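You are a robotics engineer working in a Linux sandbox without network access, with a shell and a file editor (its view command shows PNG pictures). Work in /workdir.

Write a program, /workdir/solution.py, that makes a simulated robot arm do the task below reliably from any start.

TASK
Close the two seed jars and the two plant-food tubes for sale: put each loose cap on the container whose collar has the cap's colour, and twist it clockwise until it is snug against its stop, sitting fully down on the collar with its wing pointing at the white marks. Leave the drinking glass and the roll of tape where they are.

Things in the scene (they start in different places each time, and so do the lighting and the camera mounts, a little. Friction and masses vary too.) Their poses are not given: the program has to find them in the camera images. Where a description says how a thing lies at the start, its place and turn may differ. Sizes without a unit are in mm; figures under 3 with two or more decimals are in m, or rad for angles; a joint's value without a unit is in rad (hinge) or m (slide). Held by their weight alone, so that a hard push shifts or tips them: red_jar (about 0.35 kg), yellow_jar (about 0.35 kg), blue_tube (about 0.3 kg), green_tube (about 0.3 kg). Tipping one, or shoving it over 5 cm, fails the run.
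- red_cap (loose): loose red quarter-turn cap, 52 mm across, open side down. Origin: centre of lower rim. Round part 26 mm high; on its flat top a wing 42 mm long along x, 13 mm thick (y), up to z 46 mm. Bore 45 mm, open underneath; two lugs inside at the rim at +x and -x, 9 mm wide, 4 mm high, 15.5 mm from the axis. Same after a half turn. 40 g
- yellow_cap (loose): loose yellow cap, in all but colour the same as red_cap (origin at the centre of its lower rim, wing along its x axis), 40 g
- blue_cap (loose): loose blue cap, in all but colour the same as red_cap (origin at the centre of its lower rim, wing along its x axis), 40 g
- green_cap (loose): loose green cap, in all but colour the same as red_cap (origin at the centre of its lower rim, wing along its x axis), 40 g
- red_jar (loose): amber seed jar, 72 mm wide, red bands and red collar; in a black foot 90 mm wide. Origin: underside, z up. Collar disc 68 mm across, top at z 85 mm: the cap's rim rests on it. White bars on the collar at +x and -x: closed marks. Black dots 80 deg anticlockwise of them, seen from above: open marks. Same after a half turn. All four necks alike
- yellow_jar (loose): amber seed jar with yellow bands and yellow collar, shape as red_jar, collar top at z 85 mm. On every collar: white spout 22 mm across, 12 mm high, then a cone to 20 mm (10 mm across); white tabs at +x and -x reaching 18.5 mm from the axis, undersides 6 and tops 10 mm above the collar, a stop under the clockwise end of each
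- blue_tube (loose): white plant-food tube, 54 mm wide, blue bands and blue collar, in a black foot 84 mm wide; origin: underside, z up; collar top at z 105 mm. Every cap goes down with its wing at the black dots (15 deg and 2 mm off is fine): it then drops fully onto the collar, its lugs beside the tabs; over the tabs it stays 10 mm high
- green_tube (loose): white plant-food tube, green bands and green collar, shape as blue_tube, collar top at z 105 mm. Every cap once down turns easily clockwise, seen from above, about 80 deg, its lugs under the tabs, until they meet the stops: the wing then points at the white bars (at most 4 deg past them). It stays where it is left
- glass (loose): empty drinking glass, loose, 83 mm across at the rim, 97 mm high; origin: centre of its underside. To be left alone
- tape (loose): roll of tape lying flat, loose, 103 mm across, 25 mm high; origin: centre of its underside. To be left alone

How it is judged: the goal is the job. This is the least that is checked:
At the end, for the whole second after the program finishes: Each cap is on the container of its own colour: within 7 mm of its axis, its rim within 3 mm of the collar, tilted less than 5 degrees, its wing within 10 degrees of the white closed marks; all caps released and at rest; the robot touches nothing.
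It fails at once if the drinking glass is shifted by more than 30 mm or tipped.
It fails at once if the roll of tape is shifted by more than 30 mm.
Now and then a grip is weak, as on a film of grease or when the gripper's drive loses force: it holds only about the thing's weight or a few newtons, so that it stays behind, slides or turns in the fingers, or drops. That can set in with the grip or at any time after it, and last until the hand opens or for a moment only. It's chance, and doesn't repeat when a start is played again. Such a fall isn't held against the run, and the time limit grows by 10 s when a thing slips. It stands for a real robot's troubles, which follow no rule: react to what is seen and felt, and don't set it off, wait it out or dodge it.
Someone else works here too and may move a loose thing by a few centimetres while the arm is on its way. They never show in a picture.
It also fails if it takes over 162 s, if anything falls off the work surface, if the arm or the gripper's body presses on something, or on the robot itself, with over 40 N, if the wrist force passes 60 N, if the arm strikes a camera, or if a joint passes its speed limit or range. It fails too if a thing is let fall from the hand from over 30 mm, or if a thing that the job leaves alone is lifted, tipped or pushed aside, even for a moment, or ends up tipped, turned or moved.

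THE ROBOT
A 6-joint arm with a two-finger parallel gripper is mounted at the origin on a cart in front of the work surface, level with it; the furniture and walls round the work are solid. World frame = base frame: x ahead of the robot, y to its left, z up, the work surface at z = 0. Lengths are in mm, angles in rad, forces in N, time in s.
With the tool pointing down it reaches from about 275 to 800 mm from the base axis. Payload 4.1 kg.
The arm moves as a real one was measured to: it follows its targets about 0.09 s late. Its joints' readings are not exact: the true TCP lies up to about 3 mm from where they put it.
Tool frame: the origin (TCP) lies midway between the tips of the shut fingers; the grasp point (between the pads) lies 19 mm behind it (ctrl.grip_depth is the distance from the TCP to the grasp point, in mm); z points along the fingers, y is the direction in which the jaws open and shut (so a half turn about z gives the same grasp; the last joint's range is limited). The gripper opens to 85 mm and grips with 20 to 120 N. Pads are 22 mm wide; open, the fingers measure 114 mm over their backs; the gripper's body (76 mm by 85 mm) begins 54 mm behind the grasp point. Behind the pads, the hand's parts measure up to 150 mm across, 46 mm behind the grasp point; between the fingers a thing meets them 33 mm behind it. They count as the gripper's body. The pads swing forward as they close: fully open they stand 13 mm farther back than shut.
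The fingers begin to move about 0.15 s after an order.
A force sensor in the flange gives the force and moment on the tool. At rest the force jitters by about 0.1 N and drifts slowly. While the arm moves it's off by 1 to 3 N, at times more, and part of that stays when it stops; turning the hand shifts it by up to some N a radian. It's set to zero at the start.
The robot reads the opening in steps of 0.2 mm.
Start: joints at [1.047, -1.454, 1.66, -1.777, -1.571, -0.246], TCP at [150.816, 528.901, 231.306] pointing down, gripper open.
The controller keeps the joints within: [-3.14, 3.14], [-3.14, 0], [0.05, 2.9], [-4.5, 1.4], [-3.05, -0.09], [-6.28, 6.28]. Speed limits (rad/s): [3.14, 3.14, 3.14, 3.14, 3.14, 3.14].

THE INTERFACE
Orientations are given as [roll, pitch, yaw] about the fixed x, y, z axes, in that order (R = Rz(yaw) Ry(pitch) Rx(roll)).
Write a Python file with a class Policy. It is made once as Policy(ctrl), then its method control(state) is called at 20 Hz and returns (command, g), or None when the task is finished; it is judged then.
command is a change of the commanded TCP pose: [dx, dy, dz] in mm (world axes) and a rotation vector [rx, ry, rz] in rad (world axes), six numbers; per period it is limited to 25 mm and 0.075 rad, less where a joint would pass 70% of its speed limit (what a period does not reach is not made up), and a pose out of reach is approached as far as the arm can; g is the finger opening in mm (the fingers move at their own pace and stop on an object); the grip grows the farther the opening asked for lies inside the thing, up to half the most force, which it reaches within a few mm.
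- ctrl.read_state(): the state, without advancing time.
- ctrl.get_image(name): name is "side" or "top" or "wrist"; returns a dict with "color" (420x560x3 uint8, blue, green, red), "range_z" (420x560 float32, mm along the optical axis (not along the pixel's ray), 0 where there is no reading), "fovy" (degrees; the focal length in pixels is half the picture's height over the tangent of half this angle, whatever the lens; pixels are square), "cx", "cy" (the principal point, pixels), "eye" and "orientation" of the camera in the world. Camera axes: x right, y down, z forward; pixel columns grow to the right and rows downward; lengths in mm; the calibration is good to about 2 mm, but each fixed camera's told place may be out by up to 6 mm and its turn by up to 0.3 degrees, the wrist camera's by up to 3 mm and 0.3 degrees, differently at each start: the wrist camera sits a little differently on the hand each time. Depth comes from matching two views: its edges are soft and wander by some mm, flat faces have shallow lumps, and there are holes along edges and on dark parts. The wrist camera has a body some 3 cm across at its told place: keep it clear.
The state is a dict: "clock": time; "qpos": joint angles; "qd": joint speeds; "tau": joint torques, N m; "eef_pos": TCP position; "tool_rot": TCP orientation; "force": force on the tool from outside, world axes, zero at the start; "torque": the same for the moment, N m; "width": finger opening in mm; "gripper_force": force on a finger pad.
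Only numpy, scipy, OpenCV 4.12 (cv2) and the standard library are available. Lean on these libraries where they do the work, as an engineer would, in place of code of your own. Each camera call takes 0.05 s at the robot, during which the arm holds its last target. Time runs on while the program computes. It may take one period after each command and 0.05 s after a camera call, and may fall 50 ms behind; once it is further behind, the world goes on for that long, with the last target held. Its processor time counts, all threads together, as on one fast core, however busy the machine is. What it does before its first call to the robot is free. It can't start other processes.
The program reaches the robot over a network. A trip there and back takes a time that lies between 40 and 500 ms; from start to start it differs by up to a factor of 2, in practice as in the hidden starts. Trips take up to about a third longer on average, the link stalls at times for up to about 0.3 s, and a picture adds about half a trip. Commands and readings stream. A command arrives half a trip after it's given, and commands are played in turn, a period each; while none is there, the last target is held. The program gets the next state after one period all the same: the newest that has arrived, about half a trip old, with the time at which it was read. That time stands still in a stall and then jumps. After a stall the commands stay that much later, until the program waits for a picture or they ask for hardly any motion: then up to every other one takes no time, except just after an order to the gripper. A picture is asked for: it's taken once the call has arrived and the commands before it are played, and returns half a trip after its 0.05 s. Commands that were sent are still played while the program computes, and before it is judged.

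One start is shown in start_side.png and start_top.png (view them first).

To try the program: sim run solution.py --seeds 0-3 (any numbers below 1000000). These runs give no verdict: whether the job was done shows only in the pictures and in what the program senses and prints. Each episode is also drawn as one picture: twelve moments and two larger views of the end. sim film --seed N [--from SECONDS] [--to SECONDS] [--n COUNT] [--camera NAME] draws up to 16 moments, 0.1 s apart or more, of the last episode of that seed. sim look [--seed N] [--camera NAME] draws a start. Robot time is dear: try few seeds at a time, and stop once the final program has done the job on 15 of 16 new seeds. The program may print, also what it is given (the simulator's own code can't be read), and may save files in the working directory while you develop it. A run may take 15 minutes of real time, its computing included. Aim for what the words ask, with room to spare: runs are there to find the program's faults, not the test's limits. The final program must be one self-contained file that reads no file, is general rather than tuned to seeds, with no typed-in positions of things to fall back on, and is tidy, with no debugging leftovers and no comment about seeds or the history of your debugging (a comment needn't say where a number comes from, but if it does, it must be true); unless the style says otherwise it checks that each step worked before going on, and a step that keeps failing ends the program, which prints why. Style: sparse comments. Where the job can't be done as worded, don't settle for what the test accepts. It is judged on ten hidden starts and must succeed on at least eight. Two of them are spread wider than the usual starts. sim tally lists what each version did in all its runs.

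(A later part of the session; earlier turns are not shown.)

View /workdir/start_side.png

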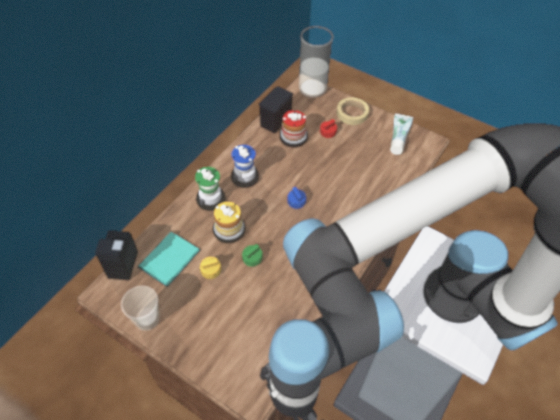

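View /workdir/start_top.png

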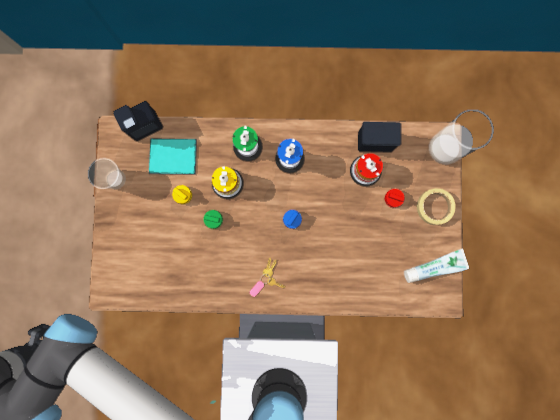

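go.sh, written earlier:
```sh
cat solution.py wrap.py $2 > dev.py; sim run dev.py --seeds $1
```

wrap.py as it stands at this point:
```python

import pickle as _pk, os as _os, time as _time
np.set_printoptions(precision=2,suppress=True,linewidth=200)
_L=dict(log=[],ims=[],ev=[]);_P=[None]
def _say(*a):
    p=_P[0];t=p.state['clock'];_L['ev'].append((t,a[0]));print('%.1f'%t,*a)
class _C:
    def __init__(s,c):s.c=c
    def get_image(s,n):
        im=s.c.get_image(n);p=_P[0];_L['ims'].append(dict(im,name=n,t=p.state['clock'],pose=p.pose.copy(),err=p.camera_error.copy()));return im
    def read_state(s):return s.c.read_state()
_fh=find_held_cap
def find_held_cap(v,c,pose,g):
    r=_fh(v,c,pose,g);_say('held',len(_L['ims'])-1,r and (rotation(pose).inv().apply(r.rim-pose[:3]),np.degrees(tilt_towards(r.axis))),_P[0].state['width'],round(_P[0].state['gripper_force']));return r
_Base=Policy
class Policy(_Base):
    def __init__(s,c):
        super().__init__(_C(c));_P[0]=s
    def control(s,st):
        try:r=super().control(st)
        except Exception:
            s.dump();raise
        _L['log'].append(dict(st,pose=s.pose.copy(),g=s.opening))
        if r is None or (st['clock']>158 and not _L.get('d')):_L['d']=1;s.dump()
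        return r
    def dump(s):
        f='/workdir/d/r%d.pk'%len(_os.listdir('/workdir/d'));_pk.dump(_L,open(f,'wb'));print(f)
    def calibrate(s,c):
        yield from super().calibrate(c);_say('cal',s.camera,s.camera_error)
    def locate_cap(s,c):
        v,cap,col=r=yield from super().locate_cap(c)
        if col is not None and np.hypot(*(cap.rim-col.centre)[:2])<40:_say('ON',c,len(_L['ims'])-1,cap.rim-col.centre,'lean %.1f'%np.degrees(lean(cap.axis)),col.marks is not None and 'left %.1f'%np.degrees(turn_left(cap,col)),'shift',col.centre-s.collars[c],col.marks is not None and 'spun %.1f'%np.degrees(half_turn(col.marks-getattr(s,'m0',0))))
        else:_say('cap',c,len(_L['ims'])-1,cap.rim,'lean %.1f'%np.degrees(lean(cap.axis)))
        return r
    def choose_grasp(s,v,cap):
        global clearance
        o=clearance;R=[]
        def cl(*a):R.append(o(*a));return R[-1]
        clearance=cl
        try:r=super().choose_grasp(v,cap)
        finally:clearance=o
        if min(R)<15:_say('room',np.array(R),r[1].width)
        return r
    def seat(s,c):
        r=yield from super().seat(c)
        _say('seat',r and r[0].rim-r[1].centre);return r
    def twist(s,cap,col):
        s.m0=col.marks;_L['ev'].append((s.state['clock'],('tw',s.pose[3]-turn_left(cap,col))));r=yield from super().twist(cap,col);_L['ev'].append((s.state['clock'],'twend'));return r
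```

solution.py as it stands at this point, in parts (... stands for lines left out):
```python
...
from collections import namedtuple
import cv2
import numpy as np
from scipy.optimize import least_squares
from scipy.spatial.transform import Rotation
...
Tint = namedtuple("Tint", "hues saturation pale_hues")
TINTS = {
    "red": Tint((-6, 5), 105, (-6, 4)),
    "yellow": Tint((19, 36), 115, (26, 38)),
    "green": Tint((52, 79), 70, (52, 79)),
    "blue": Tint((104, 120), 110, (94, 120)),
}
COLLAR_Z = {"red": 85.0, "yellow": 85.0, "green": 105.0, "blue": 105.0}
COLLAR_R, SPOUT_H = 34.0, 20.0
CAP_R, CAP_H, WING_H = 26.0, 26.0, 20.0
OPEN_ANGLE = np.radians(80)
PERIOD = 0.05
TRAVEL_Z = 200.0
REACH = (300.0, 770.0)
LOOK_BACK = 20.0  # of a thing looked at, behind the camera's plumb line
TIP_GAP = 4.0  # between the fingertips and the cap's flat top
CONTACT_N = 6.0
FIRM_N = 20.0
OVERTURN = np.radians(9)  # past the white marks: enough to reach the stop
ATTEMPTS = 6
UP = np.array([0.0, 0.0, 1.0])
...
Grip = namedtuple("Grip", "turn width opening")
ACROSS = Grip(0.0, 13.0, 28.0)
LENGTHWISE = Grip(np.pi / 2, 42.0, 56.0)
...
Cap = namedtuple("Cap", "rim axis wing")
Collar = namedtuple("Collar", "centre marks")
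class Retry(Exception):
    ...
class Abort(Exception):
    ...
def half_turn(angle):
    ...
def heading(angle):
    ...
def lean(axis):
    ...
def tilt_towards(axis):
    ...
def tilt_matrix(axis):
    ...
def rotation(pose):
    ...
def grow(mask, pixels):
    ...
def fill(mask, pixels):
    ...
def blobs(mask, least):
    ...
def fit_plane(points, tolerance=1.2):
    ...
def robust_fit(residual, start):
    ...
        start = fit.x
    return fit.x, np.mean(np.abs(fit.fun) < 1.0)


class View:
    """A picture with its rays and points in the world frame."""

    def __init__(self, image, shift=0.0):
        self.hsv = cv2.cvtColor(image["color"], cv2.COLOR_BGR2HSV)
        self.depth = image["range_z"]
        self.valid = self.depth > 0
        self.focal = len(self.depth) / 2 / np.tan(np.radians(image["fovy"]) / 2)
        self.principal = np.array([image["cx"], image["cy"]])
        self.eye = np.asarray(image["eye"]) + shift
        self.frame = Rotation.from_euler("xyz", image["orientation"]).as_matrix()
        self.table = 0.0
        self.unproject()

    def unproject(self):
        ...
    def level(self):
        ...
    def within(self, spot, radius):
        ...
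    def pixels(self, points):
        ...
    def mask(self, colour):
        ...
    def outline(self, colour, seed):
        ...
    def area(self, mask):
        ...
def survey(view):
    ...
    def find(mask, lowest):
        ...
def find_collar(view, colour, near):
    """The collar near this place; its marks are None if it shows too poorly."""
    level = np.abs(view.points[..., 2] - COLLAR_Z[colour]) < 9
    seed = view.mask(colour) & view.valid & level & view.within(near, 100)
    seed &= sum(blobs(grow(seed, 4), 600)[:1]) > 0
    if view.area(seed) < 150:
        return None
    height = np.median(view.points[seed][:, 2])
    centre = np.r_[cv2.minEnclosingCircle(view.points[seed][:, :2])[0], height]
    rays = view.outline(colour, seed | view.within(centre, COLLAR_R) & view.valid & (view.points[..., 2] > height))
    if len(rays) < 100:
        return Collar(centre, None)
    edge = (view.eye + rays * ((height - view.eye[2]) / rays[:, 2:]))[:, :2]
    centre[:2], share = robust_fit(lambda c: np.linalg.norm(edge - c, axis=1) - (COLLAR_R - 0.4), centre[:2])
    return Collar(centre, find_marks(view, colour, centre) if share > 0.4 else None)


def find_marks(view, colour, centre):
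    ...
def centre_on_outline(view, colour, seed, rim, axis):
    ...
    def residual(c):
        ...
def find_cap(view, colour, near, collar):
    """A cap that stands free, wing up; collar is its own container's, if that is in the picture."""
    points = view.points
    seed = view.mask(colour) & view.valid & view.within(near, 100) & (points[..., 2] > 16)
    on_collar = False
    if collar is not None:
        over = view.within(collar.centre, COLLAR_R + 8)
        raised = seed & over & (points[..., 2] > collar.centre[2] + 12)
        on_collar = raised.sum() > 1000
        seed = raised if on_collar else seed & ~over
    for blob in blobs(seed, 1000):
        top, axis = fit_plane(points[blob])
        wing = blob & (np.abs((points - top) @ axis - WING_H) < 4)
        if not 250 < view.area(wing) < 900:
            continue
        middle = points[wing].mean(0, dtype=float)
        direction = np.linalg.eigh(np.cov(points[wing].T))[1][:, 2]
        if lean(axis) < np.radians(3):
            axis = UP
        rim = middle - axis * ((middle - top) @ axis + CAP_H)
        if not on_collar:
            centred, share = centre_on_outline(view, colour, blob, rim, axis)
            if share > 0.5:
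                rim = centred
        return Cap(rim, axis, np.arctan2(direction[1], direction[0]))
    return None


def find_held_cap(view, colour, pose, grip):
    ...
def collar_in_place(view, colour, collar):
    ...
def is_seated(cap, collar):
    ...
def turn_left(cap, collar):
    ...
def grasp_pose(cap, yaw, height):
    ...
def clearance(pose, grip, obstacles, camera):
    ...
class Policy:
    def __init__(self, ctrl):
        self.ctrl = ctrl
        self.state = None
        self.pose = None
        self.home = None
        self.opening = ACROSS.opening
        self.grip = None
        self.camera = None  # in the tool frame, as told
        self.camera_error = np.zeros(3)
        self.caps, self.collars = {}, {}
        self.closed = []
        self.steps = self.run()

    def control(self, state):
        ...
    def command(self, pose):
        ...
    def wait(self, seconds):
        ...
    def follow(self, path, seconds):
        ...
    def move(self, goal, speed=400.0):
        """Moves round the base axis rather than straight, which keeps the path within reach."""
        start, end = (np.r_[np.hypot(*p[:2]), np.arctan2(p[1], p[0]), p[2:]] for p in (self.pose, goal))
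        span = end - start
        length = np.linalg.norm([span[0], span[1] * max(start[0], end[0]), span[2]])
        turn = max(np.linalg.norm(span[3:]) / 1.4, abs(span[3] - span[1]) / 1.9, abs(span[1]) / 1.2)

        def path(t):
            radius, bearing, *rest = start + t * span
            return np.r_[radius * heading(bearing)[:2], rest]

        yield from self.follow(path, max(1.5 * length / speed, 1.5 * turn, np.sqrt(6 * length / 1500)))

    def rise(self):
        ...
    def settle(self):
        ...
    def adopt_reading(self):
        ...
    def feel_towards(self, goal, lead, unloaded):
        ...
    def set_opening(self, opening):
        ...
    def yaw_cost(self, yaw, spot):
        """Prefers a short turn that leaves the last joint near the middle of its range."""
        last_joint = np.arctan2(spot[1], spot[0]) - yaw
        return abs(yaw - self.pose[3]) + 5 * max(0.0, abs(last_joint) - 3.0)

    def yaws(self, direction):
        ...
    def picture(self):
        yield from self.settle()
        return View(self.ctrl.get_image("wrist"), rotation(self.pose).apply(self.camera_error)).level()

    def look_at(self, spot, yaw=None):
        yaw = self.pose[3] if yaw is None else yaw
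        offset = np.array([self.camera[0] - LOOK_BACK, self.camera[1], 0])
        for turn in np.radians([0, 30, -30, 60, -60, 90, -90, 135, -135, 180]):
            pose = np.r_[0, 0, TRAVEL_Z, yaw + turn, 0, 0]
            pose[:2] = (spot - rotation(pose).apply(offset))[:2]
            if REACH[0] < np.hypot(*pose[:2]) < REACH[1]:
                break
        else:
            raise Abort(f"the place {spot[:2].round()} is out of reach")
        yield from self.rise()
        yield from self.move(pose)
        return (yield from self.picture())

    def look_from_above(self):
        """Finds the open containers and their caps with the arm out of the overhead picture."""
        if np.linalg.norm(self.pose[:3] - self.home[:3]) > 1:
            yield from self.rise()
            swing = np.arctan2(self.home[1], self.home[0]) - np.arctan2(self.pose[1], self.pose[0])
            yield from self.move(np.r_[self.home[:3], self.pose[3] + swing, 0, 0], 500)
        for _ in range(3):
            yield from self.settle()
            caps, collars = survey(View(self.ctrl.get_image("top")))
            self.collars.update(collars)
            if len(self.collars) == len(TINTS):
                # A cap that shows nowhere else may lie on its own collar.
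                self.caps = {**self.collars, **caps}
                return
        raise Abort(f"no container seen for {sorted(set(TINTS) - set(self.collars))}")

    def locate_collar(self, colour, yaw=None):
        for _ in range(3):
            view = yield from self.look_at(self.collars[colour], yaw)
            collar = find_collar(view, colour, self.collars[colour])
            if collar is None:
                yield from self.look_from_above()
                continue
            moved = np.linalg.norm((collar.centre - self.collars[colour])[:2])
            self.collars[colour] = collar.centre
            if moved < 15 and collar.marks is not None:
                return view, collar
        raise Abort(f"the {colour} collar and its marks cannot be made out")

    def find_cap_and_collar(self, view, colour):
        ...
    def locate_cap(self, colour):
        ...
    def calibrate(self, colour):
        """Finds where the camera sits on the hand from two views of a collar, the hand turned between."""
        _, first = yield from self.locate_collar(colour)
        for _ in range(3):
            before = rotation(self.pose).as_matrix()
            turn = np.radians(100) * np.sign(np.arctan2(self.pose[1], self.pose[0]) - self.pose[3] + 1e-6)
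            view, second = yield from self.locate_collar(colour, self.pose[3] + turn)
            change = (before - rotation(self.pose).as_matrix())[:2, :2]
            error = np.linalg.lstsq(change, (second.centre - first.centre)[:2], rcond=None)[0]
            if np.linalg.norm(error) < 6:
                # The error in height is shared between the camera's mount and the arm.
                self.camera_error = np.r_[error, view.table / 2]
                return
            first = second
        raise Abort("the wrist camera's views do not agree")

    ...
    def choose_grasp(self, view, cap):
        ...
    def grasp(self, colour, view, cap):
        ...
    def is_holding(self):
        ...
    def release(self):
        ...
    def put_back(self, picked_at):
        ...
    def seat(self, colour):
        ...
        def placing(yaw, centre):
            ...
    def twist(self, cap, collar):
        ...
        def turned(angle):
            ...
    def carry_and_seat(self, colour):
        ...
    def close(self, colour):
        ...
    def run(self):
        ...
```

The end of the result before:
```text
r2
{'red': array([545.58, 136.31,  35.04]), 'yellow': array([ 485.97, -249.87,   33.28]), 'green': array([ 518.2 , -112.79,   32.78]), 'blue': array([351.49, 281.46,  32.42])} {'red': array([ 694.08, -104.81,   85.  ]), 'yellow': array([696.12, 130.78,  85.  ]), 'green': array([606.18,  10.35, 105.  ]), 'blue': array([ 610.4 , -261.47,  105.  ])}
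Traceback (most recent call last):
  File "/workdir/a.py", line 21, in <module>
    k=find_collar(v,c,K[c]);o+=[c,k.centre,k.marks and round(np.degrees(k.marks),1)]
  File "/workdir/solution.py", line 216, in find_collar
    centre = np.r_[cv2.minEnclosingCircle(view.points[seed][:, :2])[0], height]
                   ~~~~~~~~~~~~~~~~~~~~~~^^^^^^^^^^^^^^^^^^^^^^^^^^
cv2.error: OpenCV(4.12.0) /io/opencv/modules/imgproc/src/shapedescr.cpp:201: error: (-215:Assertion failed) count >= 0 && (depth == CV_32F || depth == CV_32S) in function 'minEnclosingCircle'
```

```bash
cd /workdir; sed -i 's/cv2.minEnclosingCircle(view.points\[seed\]\[:, :2\])/cv2.minEnclosingCircle(np.float32(view.points[seed][:, :2]))/' solution.py; python3 -c "
import pickle;print(pickle.load(open('d/r2.pk','rb'))['ims'][1]['range_z'].dtype)"; python3 a.py
```

```text
float32
r2
{'red': array([545.58, 136.31,  35.04]), 'yellow': array([ 485.97, -249.87,   33.28]), 'green': array([ 518.2 , -112.79,   32.78]), 'blue': array([351.49, 281.46,  32.42])} {'red': array([ 694.08, -104.81,   85.  ]), 'yellow': array([696.12, 130.78,  85.  ]), 'green': array([606.18,  10.35, 105.  ]), 'blue': array([ 610.4 , -261.47,  105.  ])}
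Traceback (most recent call last):
  File "/workdir/a.py", line 21, in <module>
    k=find_collar(v,c,K[c]);o+=[c,k.centre,k.marks and round(np.degrees(k.marks),1)]
  File "/workdir/solution.py", line 216, in find_collar
    centre = np.r_[cv2.minEnclosingCircle(np.float32(view.points[seed][:, :2]))[0], height]
                   ~~~~~~~~~~~~~~~~~~~~~~^^^^^^^^^^^^^^^^^^^^^^^^^^^^^^^^^^^^^^
cv2.error: OpenCV(4.12.0) /io/opencv/modules/imgproc/src/shapedescr.cpp:201: error: (-215:Assertion failed) count >= 0 && (depth == CV_32F || depth == CV_32S) in function 'minEnclosingCircle'
```

```bash
cd /workdir; sed -i 's/np.float32(view.points\[seed\]\[:, :2\])/view.points[seed][:, :2].copy()/' solution.py; python3 a.py
```

```text
r2
{'red': array([545.58, 136.31,  35.04]), 'yellow': array([ 485.97, -249.87,   33.28]), 'green': array([ 518.2 , -112.79,   32.78]), 'blue': array([351.49, 281.46,  32.42])} {'red': array([ 694.08, -104.81,   85.  ]), 'yellow': array([696.12, 130.78,  85.  ]), 'green': array([606.18,  10.35, 105.  ]), 'blue': array([ 610.4 , -261.47,  105.  ])}
2 yellow [699.69 134.52  88.64] 129.2 on None [(0.86, [-0.0, 0.01, -0.03])]
3 yellow [698.13 135.42  88.49] 129.1 on None [(0.84, [0.01, 0.0, -0.1])]
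4 red cap [544.69 138.56   1.51] [(0.99, [0.02, -0.03, 0.08])]
6 red [ 697.15 -105.25   86.87] 130.7 held [-0.43  0.5  29.86] [(0.89, [-0.01, 0.0, -0.14]), (0.87, [-0.28, 1.01, 0.89])]
8 red [ 697.57 -104.98   86.97] 123.4 on (array([0.39, 0.04, 0.01]), np.float64(-1.2)) [(0.83, [0.08, 0.07, -0.23])]
9 green cap [ 518.13 -114.89    1.17] [(0.65, [-0.0, -0.01, 0.03]), (1.0, [-0.02, 0.01, -0.15])]
11 green [605.38  11.27 106.79] 147.2 held [-0.57  0.38 29.5 ] [(0.83, [0.03, -0.01, -0.27]), (0.87, [-0.84, 0.93, 1.05])]
13 green [605.76  11.54 106.88] 140.1 on (array([ 1.15,  0.05, -0.05]), np.float64(-2.2)) [(0.86, [0.03, -0.0, -0.33])]
14 blue cap [347.61 284.47   1.11] [(0.97, [-0.13, 0.02, -0.31])]
16 blue [ 611.11 -263.61  106.98] 24.1 held [-1.25  0.39 29.27] [(0.8, [0.01, -0.04, -0.36]), (0.83, [-0.99, 1.24, 1.31])]
18 blue [ 610.12 -264.33  106.85] 17.0 on (array([ 1.45,  0.07, -0.01]), np.float64(-2.6)) [(0.86, [-0.04, 0.04, -0.32])]
19 yellow cap [ 484.94 -254.21    1.31] [(0.98, [-0.03, -0.01, 0.13])]
{'yellow': array([ 486.03, -249.82,   33.21])} {'red': array([ 689.82, -103.49,   85.  ]), 'yellow': array([697.99, 131.94,  85.  ]), 'green': array([602.71,  11.31, 105.  ]), 'blue': array([ 605.72, -256.8 ,  105.  ])}
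21 yellow cap [ 485.13 -253.45    1.41] [(0.97, [0.01, 0.04, 0.14])]
23 yellow cap [ 485.02 -253.44    1.54] [(0.98, [0.01, 0.03, 0.16])]
25 yellow cap [ 485.72 -253.73    1.57] [(0.95, [0.03, -0.01, 0.18])]
27 yellow cap [ 485.85 -253.79    1.47] [(0.94, [0.02, -0.03, 0.16])]
29 yellow cap [ 486.03 -253.73    1.49] [(0.95, [0.01, 0.03, 0.18])]
31 yellow cap [ 485.88 -253.78    1.59] [(0.94, [0.04, 0.02, 0.14])]
33 yellow cap [ 485.76 -253.68    1.53] [(0.92, [0.04, 0.0, 0.15])]
r3
{'red': array([448.19, -20.71,  23.36]), 'yellow': array([532.24, 222.36,  23.39]), 'green': array([ 407.05, -229.93,   21.93]), 'blue': array([434.07,  67.02,  23.28])} {'red': array([ 593.  , -273.06,   85.  ]), 'yellow': array([565.86, 119.87,  85.  ]), 'green': array([ 652.29, -104.25,  105.  ]), 'blue': array([669.69,  28.42, 105.  ])}
2 yellow [571.42 121.67  88.23] 178.3 on None [(0.77, [-0.01, 0.31, -0.53])]
3 yellow [573.08 120.5   88.06] 178.2 on None [(0.8, [0.3, -0.09, -0.5])]
4 yellow cap [537.35 222.98   1.6 ] [(0.76, [-0.16, 0.08, -0.15]), (0.98, [-0.07, 0.03, -0.31])]
6 yellow [571.23 121.09  86.07] 178.3 held [-0.58  1.29 32.12] [(0.79, [0.08, -0.29, -0.53]), (0.87, [-0.0, 0.07, 0.06])]
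8 yellow [572.14 118.19  86.03] 175.9 on (array([3.19, 0.13, 0.13]), np.float64(-4.7)) [(0.82, [-0.18, -0.06, -0.5])]
9 blue cap [440.69  65.71   1.56] [(0.77, [0.29, -0.08, -0.65])]
11 blue [676.5   27.27 106.09] 147.0 held [-1.42  0.5  32.05] [(0.49, [-0.48, 0.63, -0.81]), (0.9, [0.05, -0.01, 0.05])]
13 blue [676.42  26.92 106.3 ] 145.5 on (array([ 2.95, -0.07,  0.38]), np.float64(-5.1)) [(0.56, [-0.65, -0.22, -0.76])]
14 red cap [454.84 -22.99   1.53] [(0.92, [0.17, -0.16, -0.38])]
16 red [ 603.3  -275.64   86.11] 137.2 held [-1.14  0.94 32.41] [(0.71, [-0.44, -0.12, -0.6]), (0.84, [1.47, -0.0, 1.21])]
18 red [ 602.12 -277.01   86.18] 132.8 on (array([ 1.59, -0.58,  0.17]), np.float64(-2.4)) [(0.77, [-0.3, -0.06, -0.47])]
19 green cap [ 414.21 -234.53    1.39] [(0.86, [0.19, -0.03, -0.6])]
21 green [ 660.73 -105.18  106.04] 167.2 held [-1.77  0.63 32.03] [(0.55, [-0.35, -0.55, -0.72]), (0.91, [0.77, -0.11, 0.66])]
22 green [ 660.77 -106.37  106.06] 167.2 held [-1.68  0.58 32.18] [(0.55, [-0.31, 0.56, -0.73]), (0.91, [0.81, -0.09, 0.69])]
23 green [ 660.83 -105.18  106.06] 167.1 held [-1.74  0.53 32.09] [(0.55, [-0.26, -0.61, -0.74]), (0.89, [0.89, -0.09, 0.75])]
r4
{'red': array([362.98, 295.95,  28.9 ]), 'yellow': array([ 518.68, -204.09,   28.27]), 'green': array([525.11, -53.1 ,  23.36]), 'blue': array([447.27,   2.66,  24.69])} {'red': array([ 639.24, -121.55,   85.  ]), 'yellow': array([627.7 ,  -3.99,  85.  ]), 'green': array([484.41, 241.64, 105.  ]), 'blue': array([498.55,  93.34, 105.  ])}
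2 green [487.79 235.45 107.96] 175.7 on None [(0.79, [0.03, 0.07, -0.35])]
3 green [487.8  235.49 108.  ] 175.9 on None [(0.79, [-0.01, 0.02, -0.37])]
4 green [491.28 237.62 107.75] 175.7 on None [(0.8, [0.06, -0.0, -0.35])]
5 red cap [366.85 292.3    1.19] [(0.99, [0.01, -0.0, 0.03])]
7 red [ 648.36 -129.33   86.85] 46.8 held [-0.63  0.36 29.51] [(0.59, [0.0, -0.02, -0.05]), (0.87, [-0.01, -0.0, 0.01])]
9 red [ 648.21 -129.17   86.71] 42.7 on (array([ 1.23, -0.01, -0.24]), np.float64(-1.4)) [(0.54, [-0.0, -0.0, -0.03])]
10 yellow cap [ 524.64 -214.46    1.48] [(0.98, [0.03, 0.03, 0.12])]
12 yellow [635.94 -10.92  86.66] 4.3 held [-0.18  1.14 29.93] [(0.86, [0.0, 0.0, -0.04]), (0.79, [-0.87, 1.24, 1.28])]
14 yellow [635.62 -12.44  86.63] 2.4 on (array([ 2.81,  0.74, -0.07]), np.float64(-3.8)) [(0.86, [-0.01, -0.02, -0.12])]
15 green cap [530.02 -60.01   0.98] [(0.87, [0.25, -0.08, -0.5])]
17 green [490.22 234.75 106.59] 175.7 held [-0.93  1.11 29.59] [(0.8, [0.05, -0.0, -0.35]), (0.87, [-0.86, 0.84, 1.02])]
19 green [490.67 235.17 106.65] 171.2 on (array([ 1.28, -0.13, -0.09]), np.float64(-1.7)) [(0.81, [0.05, 0.02, -0.36])]
20 blue cap [452.56  -5.05   1.29] [(0.64, [0.04, -0.05, 0.07]), (0.95, [-0.02, 0.07, -0.45])]
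22 blue [504.2   88.17 106.7 ] 171.2 held [-0.99  0.29 29.58] [(0.79, [0.01, 0.04, -0.35]), (0.87, [-0.2, -0.39, 0.37])]
24 blue [504.03  87.88 106.61] 166.6 on (array([ 1.9 , -0.19, -0.12]), np.float64(-1.9)) [(0.81, [0.03, 0.0, -0.35])]
r5
{'red': array([ 396.24, -165.35,   34.57]), 'yellow': array([538.02, -84.46,  35.51]), 'green': array([437.63,  -0.59,  32.27]), 'blue': array([449.99, 186.44,  33.04])} {'red': array([ 507.39, -192.07,   85.  ]), 'yellow': array([524.92,  69.89,  85.  ]), 'green': array([ 618.06, -159.9 ,  105.  ]), 'blue': array([656.73,  97.44, 105.  ])}
2 blue [659.1 103.1 109.8] 145.4 on None [(0.77, [-0.11, 0.16, -0.53])]
3 blue [660.17 102.06 109.65] 145.4 on None [(0.75, [0.12, 0.08, -0.49])]
4 blue cap [451.87 194.15   2.24] [(0.91, [-0.12, 0.17, -0.46])]
6 blue [658.63 102.21 107.24] 145.4 held [-1.45  0.76 31.27] [(0.79, [0.16, -0.13, -0.51]), (0.9, [0.44, 0.8, 0.76])]
8 blue [658.06 100.95 107.17] 140.5 on (array([ 0.87, -0.05, -0.24]), np.float64(-2.2)) [(0.85, [-0.12, -0.02, -0.44])]
9 yellow cap [539.52 -80.82   2.22] [(1.0, [0.01, -0.01, -0.04])]
11 yellow [528.57  75.63  86.98] 2.2 held [ 1.15  0.74 30.97] [(0.83, [0.02, -0.02, -0.21]), (0.9, [-0.08, 0.24, -0.41])]
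13 yellow [528.64  74.65  87.04] 178.1 on (array([ 0.42, -0.56,  0.06]), np.float64(-1.5)) [(0.86, [-0.02, -0.04, -0.26])]
{'red': array([ 383.56, -144.72,   31.28]), 'green': array([437.64,  -0.59,  32.  ])} {'red': array([ 507.44, -191.67,   85.  ]), 'yellow': array([524.31,  67.53,  85.  ]), 'green': array([ 618.34, -159.57,  105.  ]), 'blue': array([651.2 ,  93.93, 105.  ])}
15 yellow [528.44  74.45  87.07] 178.2 on (array([ 1.08, -0.43,  0.01]), np.float64(-2.0)) [(0.87, [0.02, -0.0, -0.21])]
16 green cap [438.9    4.93   2.22] [(0.98, [-0.05, 0.09, -0.25])]
18 green [ 620.13 -155.28  107.16] 47.4 held [-1.04  0.63 30.97] [(0.83, [-0.0, -0.01, -0.35]), (0.91, [0.67, 0.74, 0.84])]
20 green [ 620.29 -155.55  107.11] 43.1 on (array([ 1.91, -0.2 , -0.08]), np.float64(-1.8)) [(0.86, [-0.06, 0.03, -0.36])]
21 red cap [ 383.95 -140.84    1.93] [(0.87, [0.01, 0.05, 0.09]), (1.0, [0.01, 0.03, -0.09])]
23 red [ 508.66 -188.1    86.95] 8.7 held [-0.57  0.39 30.77] [(0.78, [-0.03, -0.02, -0.29]), (0.91, [0.56, 0.07, 0.48])]
25 red [ 508.73 -188.23   87.04] 4.8 on (array([ 1.45, -0.03, -0.04]), np.float64(-1.4)) [(0.85, [-0.03, -0.03, -0.28])]
r6
{'red': array([523.11,  63.7 ,  30.73]), 'yellow': array([533.12, 370.2 ,  36.04]), 'green': array([ 393.86, -226.21,   30.59]), 'blue': array([ 523.21, -178.88,   33.77])} {'red': array([638.17, -99.81,  85.  ]), 'yellow': array([632.96, 155.83,  85.  ]), 'green': array([ 483.78, -292.14,  105.  ]), 'blue': array([485.25, -24.42, 105.  ])}
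2 yellow [628.84 154.28  89.05] 144.2 on None [(0.85, [-0.01, 0.04, -0.29])]
3 yellow [628.55 156.93  88.92] 144.2 on None [(0.91, [0.03, 0.03, -0.28])]
4 red cap [520.7   63.07   1.79] [(0.98, [-0.05, 0.02, -0.17])]
6 red cap [536.84  53.95   1.62] [(1.0, [0.03, 0.06, -0.24])]
8 red [ 639.85 -103.01   86.71] 138.2 held [ 0.19  0.56 31.08] [(0.85, [-0.06, -0.06, -0.42]), (0.77, [0.12, 0.4, -0.56])]
10 red [ 640.3  -102.77   86.7 ] 132.8 on (array([0.49, 0.03, 0.04]), np.float64(-2.3)) [(0.86, [-0.05, -0.04, -0.4])]
11 blue cap [ 520.72 -182.31    1.63] [(0.31, [0.2, 0.94, 0.91]), (0.95, [0.1, 0.08, -0.49])]
13 blue [482.66 -25.59 106.41] 134.5 held [-1.46  0.15 30.87] [(0.76, [-0.33, 0.19, -0.55]), (0.87, [0.97, 0.3, 0.84])]
15 blue [481.1  -26.43 106.61] 129.7 on (array([0.7 , 0.35, 0.1 ]), np.float64(-0.3)) [(0.77, [0.24, 0.29, -0.56])]
16 green cap [ 389.84 -229.9     1.44] [(0.49, [-0.9, -0.52, 0.85]), (0.94, [0.12, -0.15, -0.39])]
18 green [ 481.55 -293.41  106.55] 14.0 held [-1.49  0.19 30.81] [(0.82, [-0.19, -0.09, -0.48]), (0.86, [1.04, -0.55, 0.98])]
20 green [ 481.52 -293.67  106.42] 9.7 on (array([ 1.92, -0.42, -0.05]), np.float64(-1.4)) [(0.85, [-0.09, -0.08, -0.49])]
21 yellow cap [529.43 371.96   1.89] [(1.0, [0.03, 0.01, -0.11])]
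23 yellow [629.68 155.73  86.78] 144.2 held [-1.    0.69 30.91] [(0.86, [-0.03, -0.07, -0.35]), (0.93, [-0.01, 0.28, 0.24])]
25 yellow [629.39 155.67  86.62] 139.9 on (array([ 1.18, -0.29, -0.12]), np.float64(-0.4)) [(0.84, [0.04, -0.03, -0.33])]
```

```bash
cd /workdir; cat > a.py <<'E'
import cv2,numpy as np,pickle,time,solution as S
from solution import *
np.set_printoptions(precision=2,suppress=True,linewidth=200)
out=[]
for f in ('r2','r3','r4','r5','r6'):
    L=pickle.load(open('d/%s.pk'%f,'rb'));print(f,L['ims'][0]['fovy'],L['ims'][0]['cx'],L['ims'][0]['cy'])
    I=L['ims'];V=lambda im:View(im,rotation(im['pose']).apply(im['err'])).level()
    for i,im in enumerate(I):
        if im['name']=='wrist' and 50<im['pose'][2]<65:
            for c in TINTS:
                b=find_cap(V(im),c,im['pose'][:3],None)
                if b and np.hypot(*(b.rim-im['pose'][:3])[:2])<10:
                    a=find_cap(V(I[i-1]),c,im['pose'][:3],None)
                    v=V(I[i-1]);m=v.valid&(abs(v.points[...,2]-v.table)<2.5);m=~grow(~m&v.valid,4)&m;vv,uu=np.nonzero(m);x=(uu-280)/400;y=(vv-210)/400
                    q=np.linalg.lstsq(np.c_[x*0+1,x,y,x*x,y*y,y*(x*x+y*y)],v.points[m][:,2],rcond=None)[0]
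                    print(i,c,rotation(im['pose']).inv().apply(b.rim-a.rim),round(np.degrees(half_turn(im['pose'][3]-I[i-1]['pose'][3]))),'tables',round(v.table,2),round(V(im).table,2),q[3:])
for f,i,c,g in (('r3',11,'blue',ACROSS),('r4',12,'yellow',ACROSS),('r2',6,'red',ACROSS),('r5',11,'yellow',LENGTHWISE)):
    im=pickle.load(open('d/%s.pk'%f,'rb'))['ims'][i];v=V(im);o=v.outline;R=[]
    v.outline=lambda *a:(R.append(o(*a)),R[-1])[1]
    h=find_held_cap(v,c,im['pose'],g);k=find_collar(v,c,im['pose'][:3]+rotation(im['pose']).apply([56,15,0]))
    a=cv2.resize(im['color'],None,fx=3,fy=3,interpolation=0);C=np.array([heading(t) for t in np.linspace(0,6.28,90)])
    for P,col in [(v.eye+r,(0,0,0)) for r in R]+[(h.rim+26*C,(255,0,255)),(h.rim+26*C+26*UP,(255,255,0)),(k.centre+34*C,(255,0,255))]:
        for p in v.pixels(P):cv2.circle(a,(int(p[0]*3+1.5),int(p[1]*3+1.5)),1,col,-1)
    out.append(a[120:1100,500:1050])
cv2.imwrite('m.png',np.hstack(out))
E
python3 a.py
```

View /workdir/m.png

```text
r2 54.493522058877836 280.67124972898523 210.65760369778573
5 red [ 0.06  0.59 -0.24] -40 tables 1.35 1.64 [ 0.07 -0.18 -0.09]
10 green [-0.23  0.43 -0.75] 21 tables 1.31 1.81 [0.18 0.02 0.34]
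15 blue [-0.65  0.29 -0.51] 3 tables 1.11 1.51 [ 0.01 -0.47 -0.43]
22 yellow [-0.02  0.69 -0.45] 0 tables 1.39 1.79 [0.31 0.24 0.58]
24 yellow [ 0.78  0.69 -0.54] -89 tables 1.39 1.97 [ 0.09 -0.12 -0.06]
26 yellow [ 0.07  0.6  -0.48] 0 tables 1.5 1.94 [0.18 0.04 0.13]
28 yellow [-0.11  0.55 -0.58] -1 tables 1.48 1.94 [0.13 0.05 0.17]
30 yellow [-0.32  0.67 -0.58] 0 tables 1.45 1.97 [ 0.1  -0.03  0.08]
32 yellow [-0.14  0.58 -0.46] 1 tables 1.51 1.97 [ 0.07 -0.07 -0.07]
r3 54.493522058877836 280.67124972898523 210.65760369778573
5 yellow [-0.44  0.08  1.36] -51 tables 1.82 0.43 [-0.02 -0.06 -0.27]
10 blue [-1.47  0.66  1.54] 1 tables 1.6 0.24 [ 0.1   0.1  -0.16]
15 red [-0.84  0.97  1.62] 49 tables 1.67 0.17 [-0.1  -0.14 -0.18]
20 green [-1.22  0.85  1.44] 49 tables 1.63 0.18 [-0.04  0.15 -0.09]
r4 54.493522058877836 280.67124972898523 210.65760369778573
6 red [ 0.22  0.95 -0.6 ] 68 tables 1.08 1.73 [-0.01 -0.38 -0.24]
11 yellow [-0.28  0.87 -0.43] -81 tables 1.39 1.84 [0.   0.09 0.26]
16 green [ 0.6   1.12 -0.86] -31 tables 1.07 1.71 [ 0.05  0.23 -0.01]
21 blue [-0.52  0.9  -0.46] 87 tables 1.27 1.67 [ 0.04 -0.02  0.14]
r5 54.493522058877836 280.67124972898523 210.65760369778573
5 blue [-0.78  0.34  0.52] -78 tables 2.11 1.75 [ 0.03 -0.03  0.02]
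10 yellow [ 0.57 -0.12  0.23] -27 tables 2.11 2.05 [0.26 0.02 0.44]
17 green [-0.42  0.27  0.54] -86 tables 2.12 1.69 [ 0.13 -0.01  0.12]
22 red [-0.53  0.2   0.27] -30 tables 1.91 1.66 [ 0.1  -0.15  0.14]
r6 54.493522058877836 280.67124972898523 210.65760369778573
7 red [ 0.44 -0.19  0.58] 0 tables 1.69 1.18 [0.08 0.13 0.24]
12 blue [-0.89  0.18  0.58] -14 tables 1.76 1.17 [ 0.04 -0.04  0.08]
17 green [-1.06  0.06  0.52] 38 tables 1.72 1.02 [-0.04 -0.2  -0.59]
22 yellow [-0.43 -0.44  0.63] -85 tables 2.0 1.39 [-0.18  0.05 -0.34]
```

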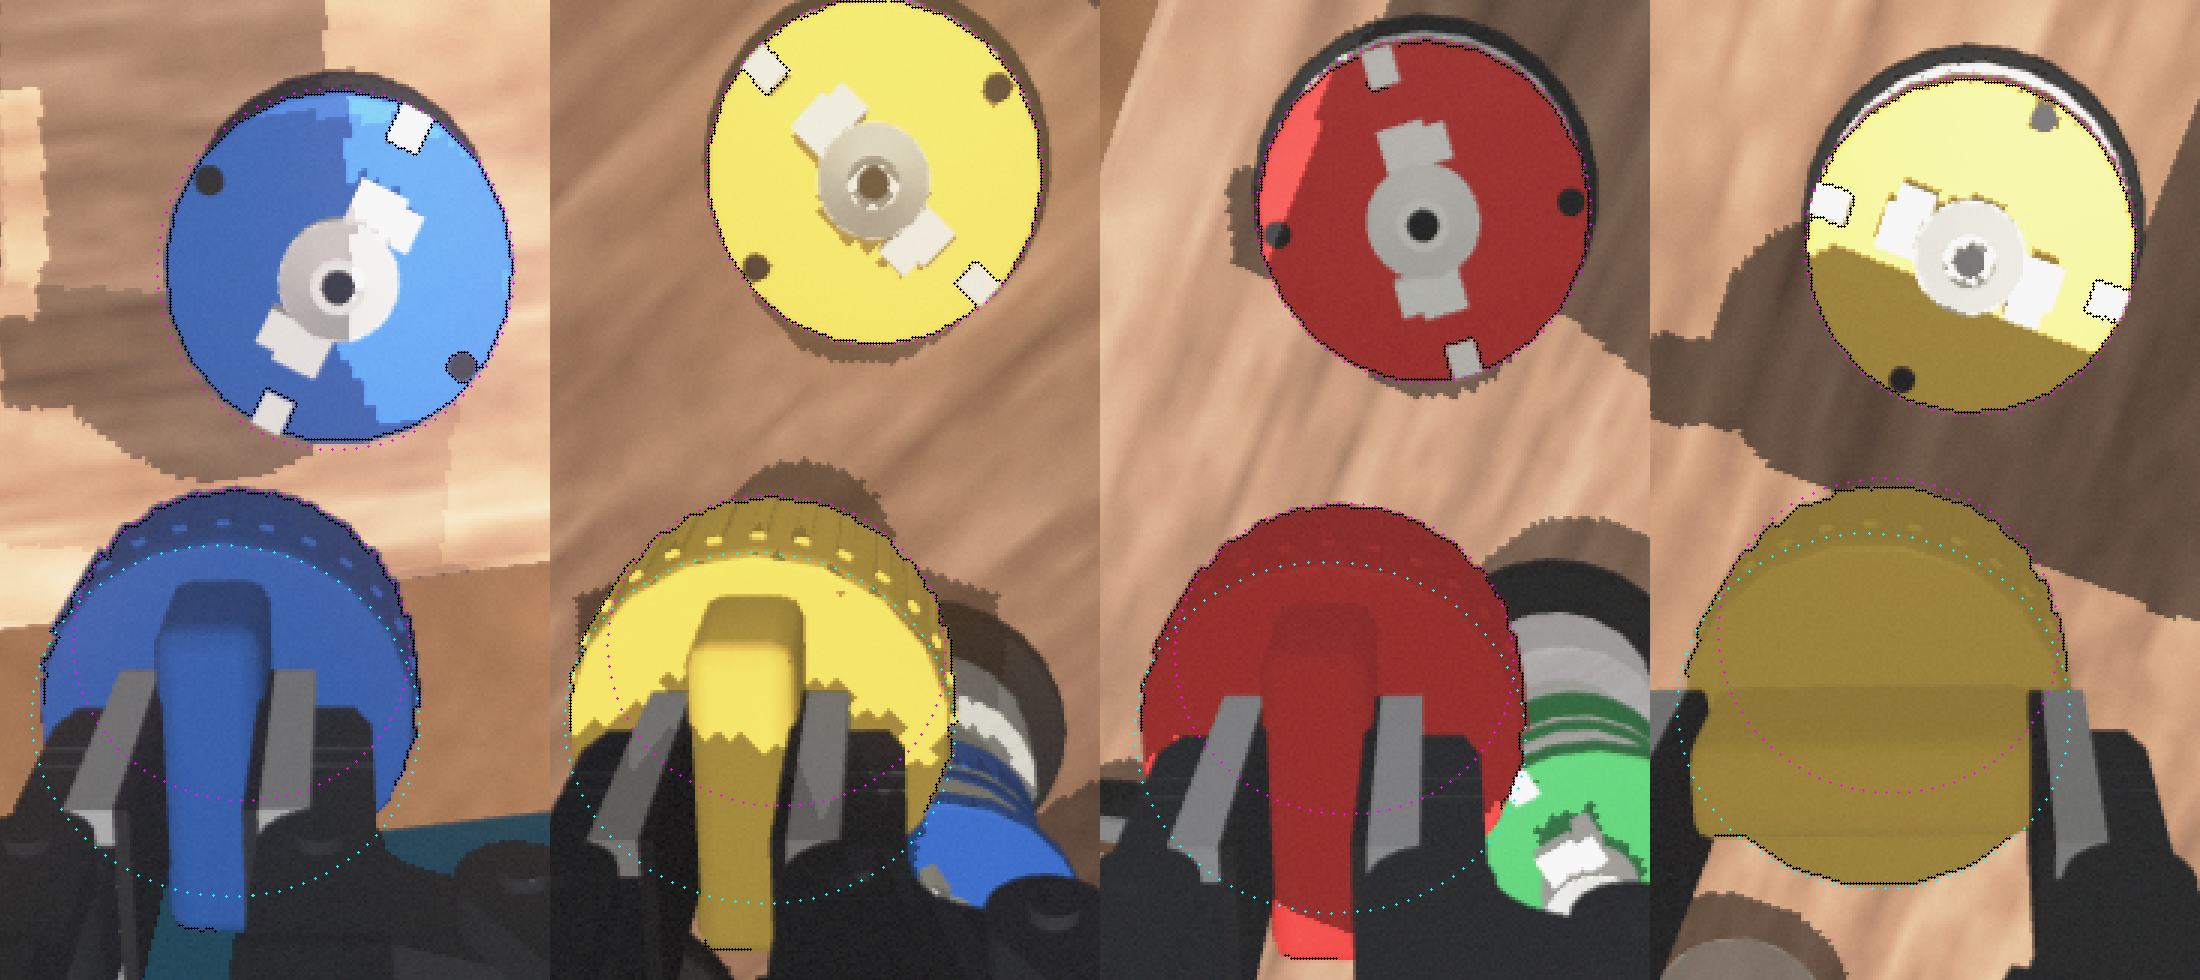

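```bash
cd /workdir; python3 - <<'E'
s=open('solution.py').read()
def R(a,b):
    global s
    assert s.count(a)==1,a
    s=s.replace(a,b)
def B(a,b,new):
    global s
    i=s.index(a);j=s.index(b,i);s=s[:i]+new+s[j:]
R("def __init__(self, image, shift=0.0):","def __init__(self, image, shift=0.0, depth_scale=1.0):")
R('self.depth = image["range_z"]','self.depth = image["range_z"] * np.float32(depth_scale)')
R('''        return View(self.ctrl.get_image("wrist"), rotation(self.pose).apply(self.camera_error)).level()''','''        shift = rotation(self.pose).apply(self.camera_error)
        return View(self.ctrl.get_image("wrist"), shift, self.depth_scale).level()''')
R("        self.camera_error = np.zeros(3)\n","        self.camera_error = np.zeros(3)\n        self.depth_scale = 1.0\n        self.tall = None\n")
R('''    centre[:2], share = robust_fit(lambda c: np.linalg.norm(edge - c, axis=1) - (COLLAR_R - 0.4), centre[:2])
    return Collar(centre, find_marks(view, colour, centre) if share > 0.4 else None)
''','''    circle, share = robust_fit(lambda c: np.linalg.norm(edge - c[:2], axis=1) - c[2], np.r_[centre[:2], COLLAR_R])
    if share < 0.4 or abs(circle[2] - COLLAR_R) > 2:
        return Collar(centre, None)
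    centre[:2] = circle[:2]
    return Collar(centre, find_marks(view, colour, centre))
''')
R('''        """Finds where the camera sits on the hand from two views of a collar, the hand turned between."""
''','''        """Scales the depth by a collar's height, and places the camera on the hand by turning over it."""
        view, first = yield from self.locate_collar(colour)
        self.depth_scale = np.clip(COLLAR_Z[colour] / (first.centre[2] - view.table), 0.985, 1.015)
''')
R('''            if REACH[0] < np.hypot(*pose[:2]) < REACH[1]:
''','''            room = np.linalg.norm(self.tall - pose[:2], axis=1).min(initial=999)
            if REACH[0] < np.hypot(*pose[:2]) < REACH[1] and room > 90:
''')
R('''            caps, collars = survey(View(self.ctrl.get_image("top")))
''','''            view = View(self.ctrl.get_image("top"))
            caps, collars = survey(view)
            self.tall = self.tall_things(view)
''')
R('''    def locate_collar(''','''    def tall_things(self, view):
        """Places where something other than the parked arm reaches up to the travelling hand."""
        tall = view.valid & (view.points[..., 2] > TRAVEL_Z - 40)
        places = view.points[~grow(~tall, 1)][:, :2]
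        return places[np.abs(places @ heading(bearing(self.home) + np.pi / 2)[:2]) > 350]

    def locate_collar(''')
R('''def lean(''','''def bearing(point):
    return np.arctan2(point[1], point[0])


def lean(''')
R("np.arctan2(direction[1], direction[0])","bearing(direction)")
R("np.arctan2(p[1], p[0])","bearing(p)")
R('''            radius, bearing, *rest = start + t * span
            return np.r_[radius * heading(bearing)[:2], rest]''','''            radius, angle, *rest = start + t * span
            return np.r_[radius * heading(angle)[:2], rest]''')
R("np.arctan2(spot[1], spot[0])","bearing(spot)")
R("np.arctan2(self.home[1], self.home[0]) - np.arctan2(self.pose[1], self.pose[0])","bearing(self.home) - bearing(self.pose)")
R("np.arctan2(self.pose[1], self.pose[0]) - self.pose[3] + 1e-6","bearing(self.pose) - self.pose[3] + 1e-6")
open('solution.py','w').write(s)
w=open('wrap.py').read()
w=w.replace("_say('cal',s.camera,s.camera_error)","_say('cal',s.camera_error,s.depth_scale,len(s.tall),s.tall[np.argmin(np.hypot(*s.tall.T))] if len(s.tall) else '')").replace("err=p.camera_error.copy()","err=p.camera_error.copy(),scale=p.depth_scale").replace("cap.rim-col.centre,'lean","rotation(s.pose).inv().apply(cap.rim-col.centre),'lean")
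open('wrap.py','w').write(w)
E
sh go.sh 4-9
```

```text
seed 4: ran (79.84 s, 0.11 s of it while the program computed)
  peaks (forces smoothed over 0.04 s; joint_speed as a share of its limit): {'wrist_N': 23.44, 'joint_speed': 0.47}
  printed:
    6.1 cal [-1.38  0.74  0.52] 1.008164492967948 91 [ 644.7  -439.63]
    7.2 cap yellow 5 [538.   223.21   0.4 ] lean 0.0
    7.2 room [27.5 27.5 27.5  0.   0.   0. ] 13.0
    13.1 held 7 (array([-0.39,  0.98, 30.33]), array([1.13, 0.2 ])) 11.39 61
    17.2 seat [ 0.2  -0.    0.41]
    22.5 ON yellow 9 [ 1.59 -0.44 -0.03] lean 0.0 left -2.6 shift [-0.38 -1.53  0.05] spun -6.5
    yellow: closed
    23.8 cap blue 10 [440.19  65.62   0.36] lean 0.0
    30.0 held 12 (array([-1.54,  0.17, 30.29]), array([-1.23, -1.75])) 11.39 60
    34.7 seat [ 0.07 -0.03  1.57]
    40.1 ON blue 14 [ 1.4  -0.19  0.12] lean 0.0 left -1.2 shift [-0.48 -0.78  0.18] spun -6.2
    blue: closed
    41.6 cap red 15 [454.4  -22.73   0.41] lean 0.0
    49.8 held 17 (array([-1.1 ,  0.76, 30.97]), array([ 0.25, -0.47])) 11.39 60
    54.1 seat [ 0.06 -0.03  0.1 ]
    59.6 ON red 19 [ 1.66 -0.22 -0.01] lean 0.0 left -2.2 shift [-1.32 -0.67 -0.01] spun -6.5
    red: closed
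    61.0 cap green 20 [ 413.67 -234.07    0.4 ] lean 0.0
    67.7 held 22 (array([-1.51,  0.37, 30.69]), array([-0.34, -0.68])) 11.39 60
    72.8 seat [ 0.1  -0.01  0.38]
    78.3 ON green 24 [ 2.27 -0.21  0.13] lean 0.0 left -1.3 shift [-0.28 -0.82  0.13] spun -6.4
    green: closed
    All four caps are closed.
    /workdir/d/r8.pk
seed 5: ran (83.96 s, 0.09 s of it while the program computed)
  peaks (forces smoothed over 0.04 s; joint_speed as a share of its limit): {'wrist_N': 20.45, 'joint_speed': 0.48}
  printed:
    6.5 cal [-2.72 -0.12  0.94] 1.0051670851429726 137 [ 657.24 -431.49]
    7.9 cap red 5 [440.06 220.85   0.64] lean 0.0
    14.5 held 7 (array([-0.17,  0.29, 30.06]), array([-0.09, -0.01])) 11.39 60
    19.3 seat [ 0.09 -0.01  0.5 ]
    24.6 ON red 9 [ 1.19 -0.29 -0.04] lean 0.0 left -2.1 shift [-0.15 -0.01 -0.15] spun -6.6
    red: closed
    26.0 cap yellow 10 [490.41 308.06   0.67] lean 0.0
    33.3 held 12 (array([-0.77,  0.58, 30.09]), array([0.45, 0.44])) 11.39 61
    39.7 seat [ 0.21 -0.15  0.47]
    45.2 ON yellow 14 [-0.02 -0.15  0.09] lean 0.0 left -2.4 shift [0.38 0.29 0.2 ] spun -6.8
    yellow: closed
    46.5 cap blue 15 [ 528.63 -197.69    0.68] lean 0.0
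    46.5 room [13.48 13.48 13.48  0.    0.    0.  ] 13.0
    52.7 held 17 (array([-0.3 ,  0.38, 29.93]), array([0.23, 0.3 ])) 11.39 61
    58.5 seat [ 0.23 -0.09  0.55]
    63.9 ON blue 19 [ 1.92 -0.19  0.01] lean 0.0 left -1.6 shift [0.15 0.   0.04] spun -6.9
    blue: closed
    65.3 cap green 20 [468.76  14.15   0.87] lean 0.0
    71.7 held 22 (array([-0.41,  0.57, 30.59]), array([ 1.27, -0.3 ])) 11.39 60
    76.9 seat [ 0.19 -0.02  0.46]
    82.3 ON green 24 [ 1.57 -0.01  0.2 ] lean 0.0 left -1.7 shift [ 0.   -0.68  0.14] spun -7.1
    green: closed
    All four caps are closed.
    /workdir/d/r9.pk
seed 6: ran (80.98 s, 0.11 s of it while the program computed)
  peaks (forces smoothed over 0.04 s; joint_speed as a share of its limit): {'wrist_N': 16.11, 'joint_speed': 0.47}
  printed:
    6.7 cal [-0.77 -0.3   2.89] 0.9994103760521994 112 [ 668.33 -425.05]
    7.9 cap red 5 [503.5   33.69   2.69] lean 0.0
    13.9 held 7 (array([-0.26,  0.67, 30.53]), array([-0.34, -0.17])) 11.22 61
    19.4 seat [ 0.23 -0.06  0.28]
    24.9 ON red 9 [ 1.69 -0.07 -0.15] lean 0.0 left -1.5 shift [ 0.28  0.37 -0.2 ] spun -6.2
    red: closed
    26.3 cap green 10 [ 439.35 -126.84    2.79] lean 0.0
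    33.0 held 12 (array([-0.45, -0.11, 30.72]), array([0.26, 0.2 ])) 11.22 61
    37.8 seat [ 0.06 -0.05  0.32]
    43.1 ON green 14 [ 1.28  0.02 -0.16] lean 0.0 left -0.8 shift [ 0.01  0.14 -0.1 ] spun -6.6
    green: closed
    45.6 cap blue 15 [439.4  188.93   2.82] lean 0.0
    52.5 held 17 (array([-0.63,  0.11, 30.37]), array([-0.85,  0.7 ])) 11.22 61
    56.4 seat [0.05 0.02 0.56]
    61.5 ON blue 19 [ 1.4  -0.18 -0.16] lean 0.0 left -0.9 shift [ 0.21 -0.14 -0.22] spun -6.8
    blue: closed
    63.7 cap yellow 20 [370.79 248.29   2.61] lean 0.0
    70.1 held 22 (array([-0.45,  1.  , 30.56]), array([0.7 , 0.62])) 11.22 60
    74.0 seat [0.08 0.01 0.45]
    79.3 ON yellow 24 [ 1.42 -0.02 -0.26] lean 0.0 left -1.8 shift [-0.   -0.96 -0.38] spun -6.7
    yellow: closed
    All four caps are closed.
    /workdir/d/r7.pk
seed 7: ran (84.5 s, 0.12 s of it while the program computed)
  peaks (forces smoothed over 0.04 s; joint_speed as a share of its limit): {'wrist_N': 20.93, 'joint_speed': 0.48}
  printed:
    6.2 cal [-1.04  1.85  1.94] 1.0035380431785224 158 [ 661.83 -433.13]
    7.2 cap green 5 [409.73 122.25   1.82] lean 0.0
    13.0 held 7 (array([-0.23,  1.12, 30.47]), array([0.23, 0.49])) 11.39 60
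    16.5 seat None
    17.7 held 9 (array([-0.45,  0.91, 36.11]), array([ 2.12, -0.16])) 10.71 63
    21.7 seat [ 0.05 -0.07  1.08]
    26.9 ON green 11 [ 2.06 -0.02  0.  ] lean 0.0 left -1.3 shift [-0.27 -1.3   0.05] spun -6.5
    green: closed
    28.0 cap yellow 12 [505.72 181.13   1.77] lean 0.0
    28.0 room [ 1.4  32.57 32.57  0.    0.    0.  ] 13.0
    39.2 held 14 (array([ 0.13,  0.01, 30.35]), array([-0.13,  0.06])) 11.39 61
    43.3 seat [-0.04 -0.01  0.27]
    48.9 ON yellow 16 [ 1.06 -0.22 -0.04] lean 0.0 left -1.1 shift [-0.37 -0.22  0.04] spun -6.4
    yellow: closed
    50.4 cap blue 17 [ 416.22 -134.29    2.08] lean 0.0
    55.8 held 19 (array([-0.74,  0.59, 30.2 ]), array([0.78, 2.  ])) 11.22 60
    60.0 seat [ 0.06 -0.09  1.49]
    65.4 ON blue 21 [ 4.44  0.89 -0.01] lean 0.0 left -4.5 shift [ 0.77 -1.22 -0.3 ] spun -2.4
    blue: closed
    66.7 cap red 22 [428.3  -12.32   1.63] lean 0.0
    66.7 room [20.34  2.84  2.84  3.61  3.61  3.61] 13.0
    73.2 held 24 (array([-0.09,  0.97, 30.81]), array([-0.89,  0.23])) 11.39 60
    77.6 seat [ 0.22 -0.07 -0.08]
    82.9 ON red 26 [ 2.24 -0.05 -0.07] lean 0.0 left -1.0 shift [-0.91 -1.4   0.05] spun -6.3
    red: closed
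    All four caps are closed.
    /workdir/d/r10.pk
seed 8: ran (86.02 s)
  peaks (forces smoothed over 0.04 s; joint_speed as a share of its limit): {'wrist_N': 21.25, 'joint_speed': 0.47}; upsets: ['red_cap was moved 16 mm at 9.1 s']
  printed:
    6.5 cal [-0.1   2.01  2.04] 0.9928327508509328 145 [ 655.97 -424.9 ]
    7.8 cap blue 5 [485.31 102.59   1.83] lean 0.0
    13.8 held 7 (array([-0.89,  0.59, 30.2 ]), array([0.4 , 0.71])) 11.39 60
    19.5 seat [ 0.03 -0.03  0.57]
    24.7 ON blue 9 [ 1.2   0.16 -0.03] lean 0.0 left -1.9 shift [ 0.28  0.42 -0.03] spun -6.7
    blue: closed
    26.6 cap red 11 [501.67 -20.95   1.75] lean 0.0
    26.6 room [  3.26   3.26   3.26 -19.89  26.87  26.87] 42.0
    34.6 held 13 (array([-0.14, -0.25, 30.48]), array([-0.45, -1.42])) 40.120000000000005 60
    40.3 seat [ 0.42 -0.09  0.42]
    45.6 ON red 15 [ 0.19  0.4  -0.09] lean 0.0 left -1.6 shift [ 0.03  0.39 -0.16] spun -5.1
    red: closed
    47.2 cap green 16 [474.81 241.71   1.67] lean 0.0
    47.2 room [13.41 13.41 13.41 33.31 33.31 33.31] 13.0
    55.2 held 18 (array([-0.5 ,  0.12, 29.76]), array([0.32, 0.92])) 11.39 61
    60.2 seat [ 0.14 -0.11  0.67]
    65.6 ON green 20 [ 1.31  0.27 -0.08] lean 0.0 left -2.3 shift [ 0.13  0.07 -0.07] spun -6.8
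    green: closed
    66.7 cap yellow 21 [ 420.48 -322.05    1.96] lean 0.0
    66.7 room [31.53 -5.66 -5.66  5.02  5.02  5.02] 13.0
    75.1 held 23 (array([ 0.02,  0.48, 30.81]), array([ 0.4 , -0.29])) 11.22 61
    79.2 seat [ 0.08 -0.02  0.27]
    84.5 ON yellow 25 [ 1.02  0.3  -0.24] lean 0.0 left -2.5 shift [-0.67 -0.97 -0.08] spun -7.0
    yellow: closed
    All four caps are closed.
    /workdir/d/r11.pk
seed 9: ran (99.56 s, 0.15 s of it while the program computed)
  peaks (forces smoothed over 0.04 s; joint_speed as a share of its limit): {'wrist_N': 18.39, 'joint_speed': 0.48}; upsets: ['red_cap was moved 22 mm at 8.7 s']
  printed:
    5.7 cal [-0.3  -0.38  2.07] 1.0014266365223217 91 [ 659.92 -440.58]
    6.9 cap red 5 [478.27 318.37   1.96] lean 0.0
    6.9 room [ 4.39  4.39  4.39 40.94 40.94 40.94] 42.0
    red: the cap has moved
    11.3 cap red 7 [459.12 307.71   2.17] lean 0.0
    19.4 held 9 (array([-0.79,  0.48, 30.16]), array([0.83, 0.3 ])) 11.22 61
    23.6 seat [ 0.05 -0.01  0.67]
    28.9 ON red 11 [ 2.25 -0.11 -0.08] lean 0.0 left -1.8 shift [-0.13 -0.27 -0.26] spun -6.5
    red: closed
    30.1 cap yellow 12 [ 508.79 -155.95    1.76] lean 0.0
    37.3 held 14 (array([-0.28,  0.53, 30.47]), array([-0.32,  0.02])) 11.39 61
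    41.7 seat [ 0.12 -0.    0.23]
    47.0 ON yellow 16 [ 0.46  0.02 -0.1 ] lean 0.0 left -1.5 shift [-1.11 -0.64  0.14] spun -6.6
    yellow: closed
    48.2 cap blue 17 [476.23  86.2    1.99] lean 0.0
    57.0 held 19 None 11.22 60
    blue: the cap has slipped
    64.1 cap blue 20 [476.32  84.98   1.84] lean 0.0
    70.3 held 22 (array([-4.51,  0.56, 30.19]), array([0.32, 0.4 ])) 11.39 60
    74.4 seat [-0.    0.03  0.57]
    79.7 ON blue 24 [ 3.81  1.18 -0.01] lean 0.0 left -5.7 shift [-0.7  -2.3  -0.14] spun -1.9
    blue: closed
    81.2 cap green 25 [ 392.09 -174.38    1.7 ] lean 0.0
    87.9 held 27 (array([-1.75,  1.09, 30.38]), array([ 0.07, -0.09])) 11.39 60
    92.6 seat [0.07 0.01 0.42]
    97.9 ON green 29 [3.08 1.28 0.01] lean 0.0 left -4.6 shift [ 0.67 -2.04 -0.02] spun -2.9
    green: closed
    All four caps are closed.
    /workdir/d/r12.pk
seed 4 drawn, picture: /workdir/pics/film_13_4.png
seed 5 drawn, picture: /workdir/pics/film_13_5.png
seed 6 drawn, picture: /workdir/pics/film_13_6.png
seed 7 drawn, picture: /workdir/pics/film_13_7.png
seed 8 drawn, picture: /workdir/pics/film_13_8.png
seed 9 drawn, picture: /workdir/pics/film_13_9.png
6 run
```

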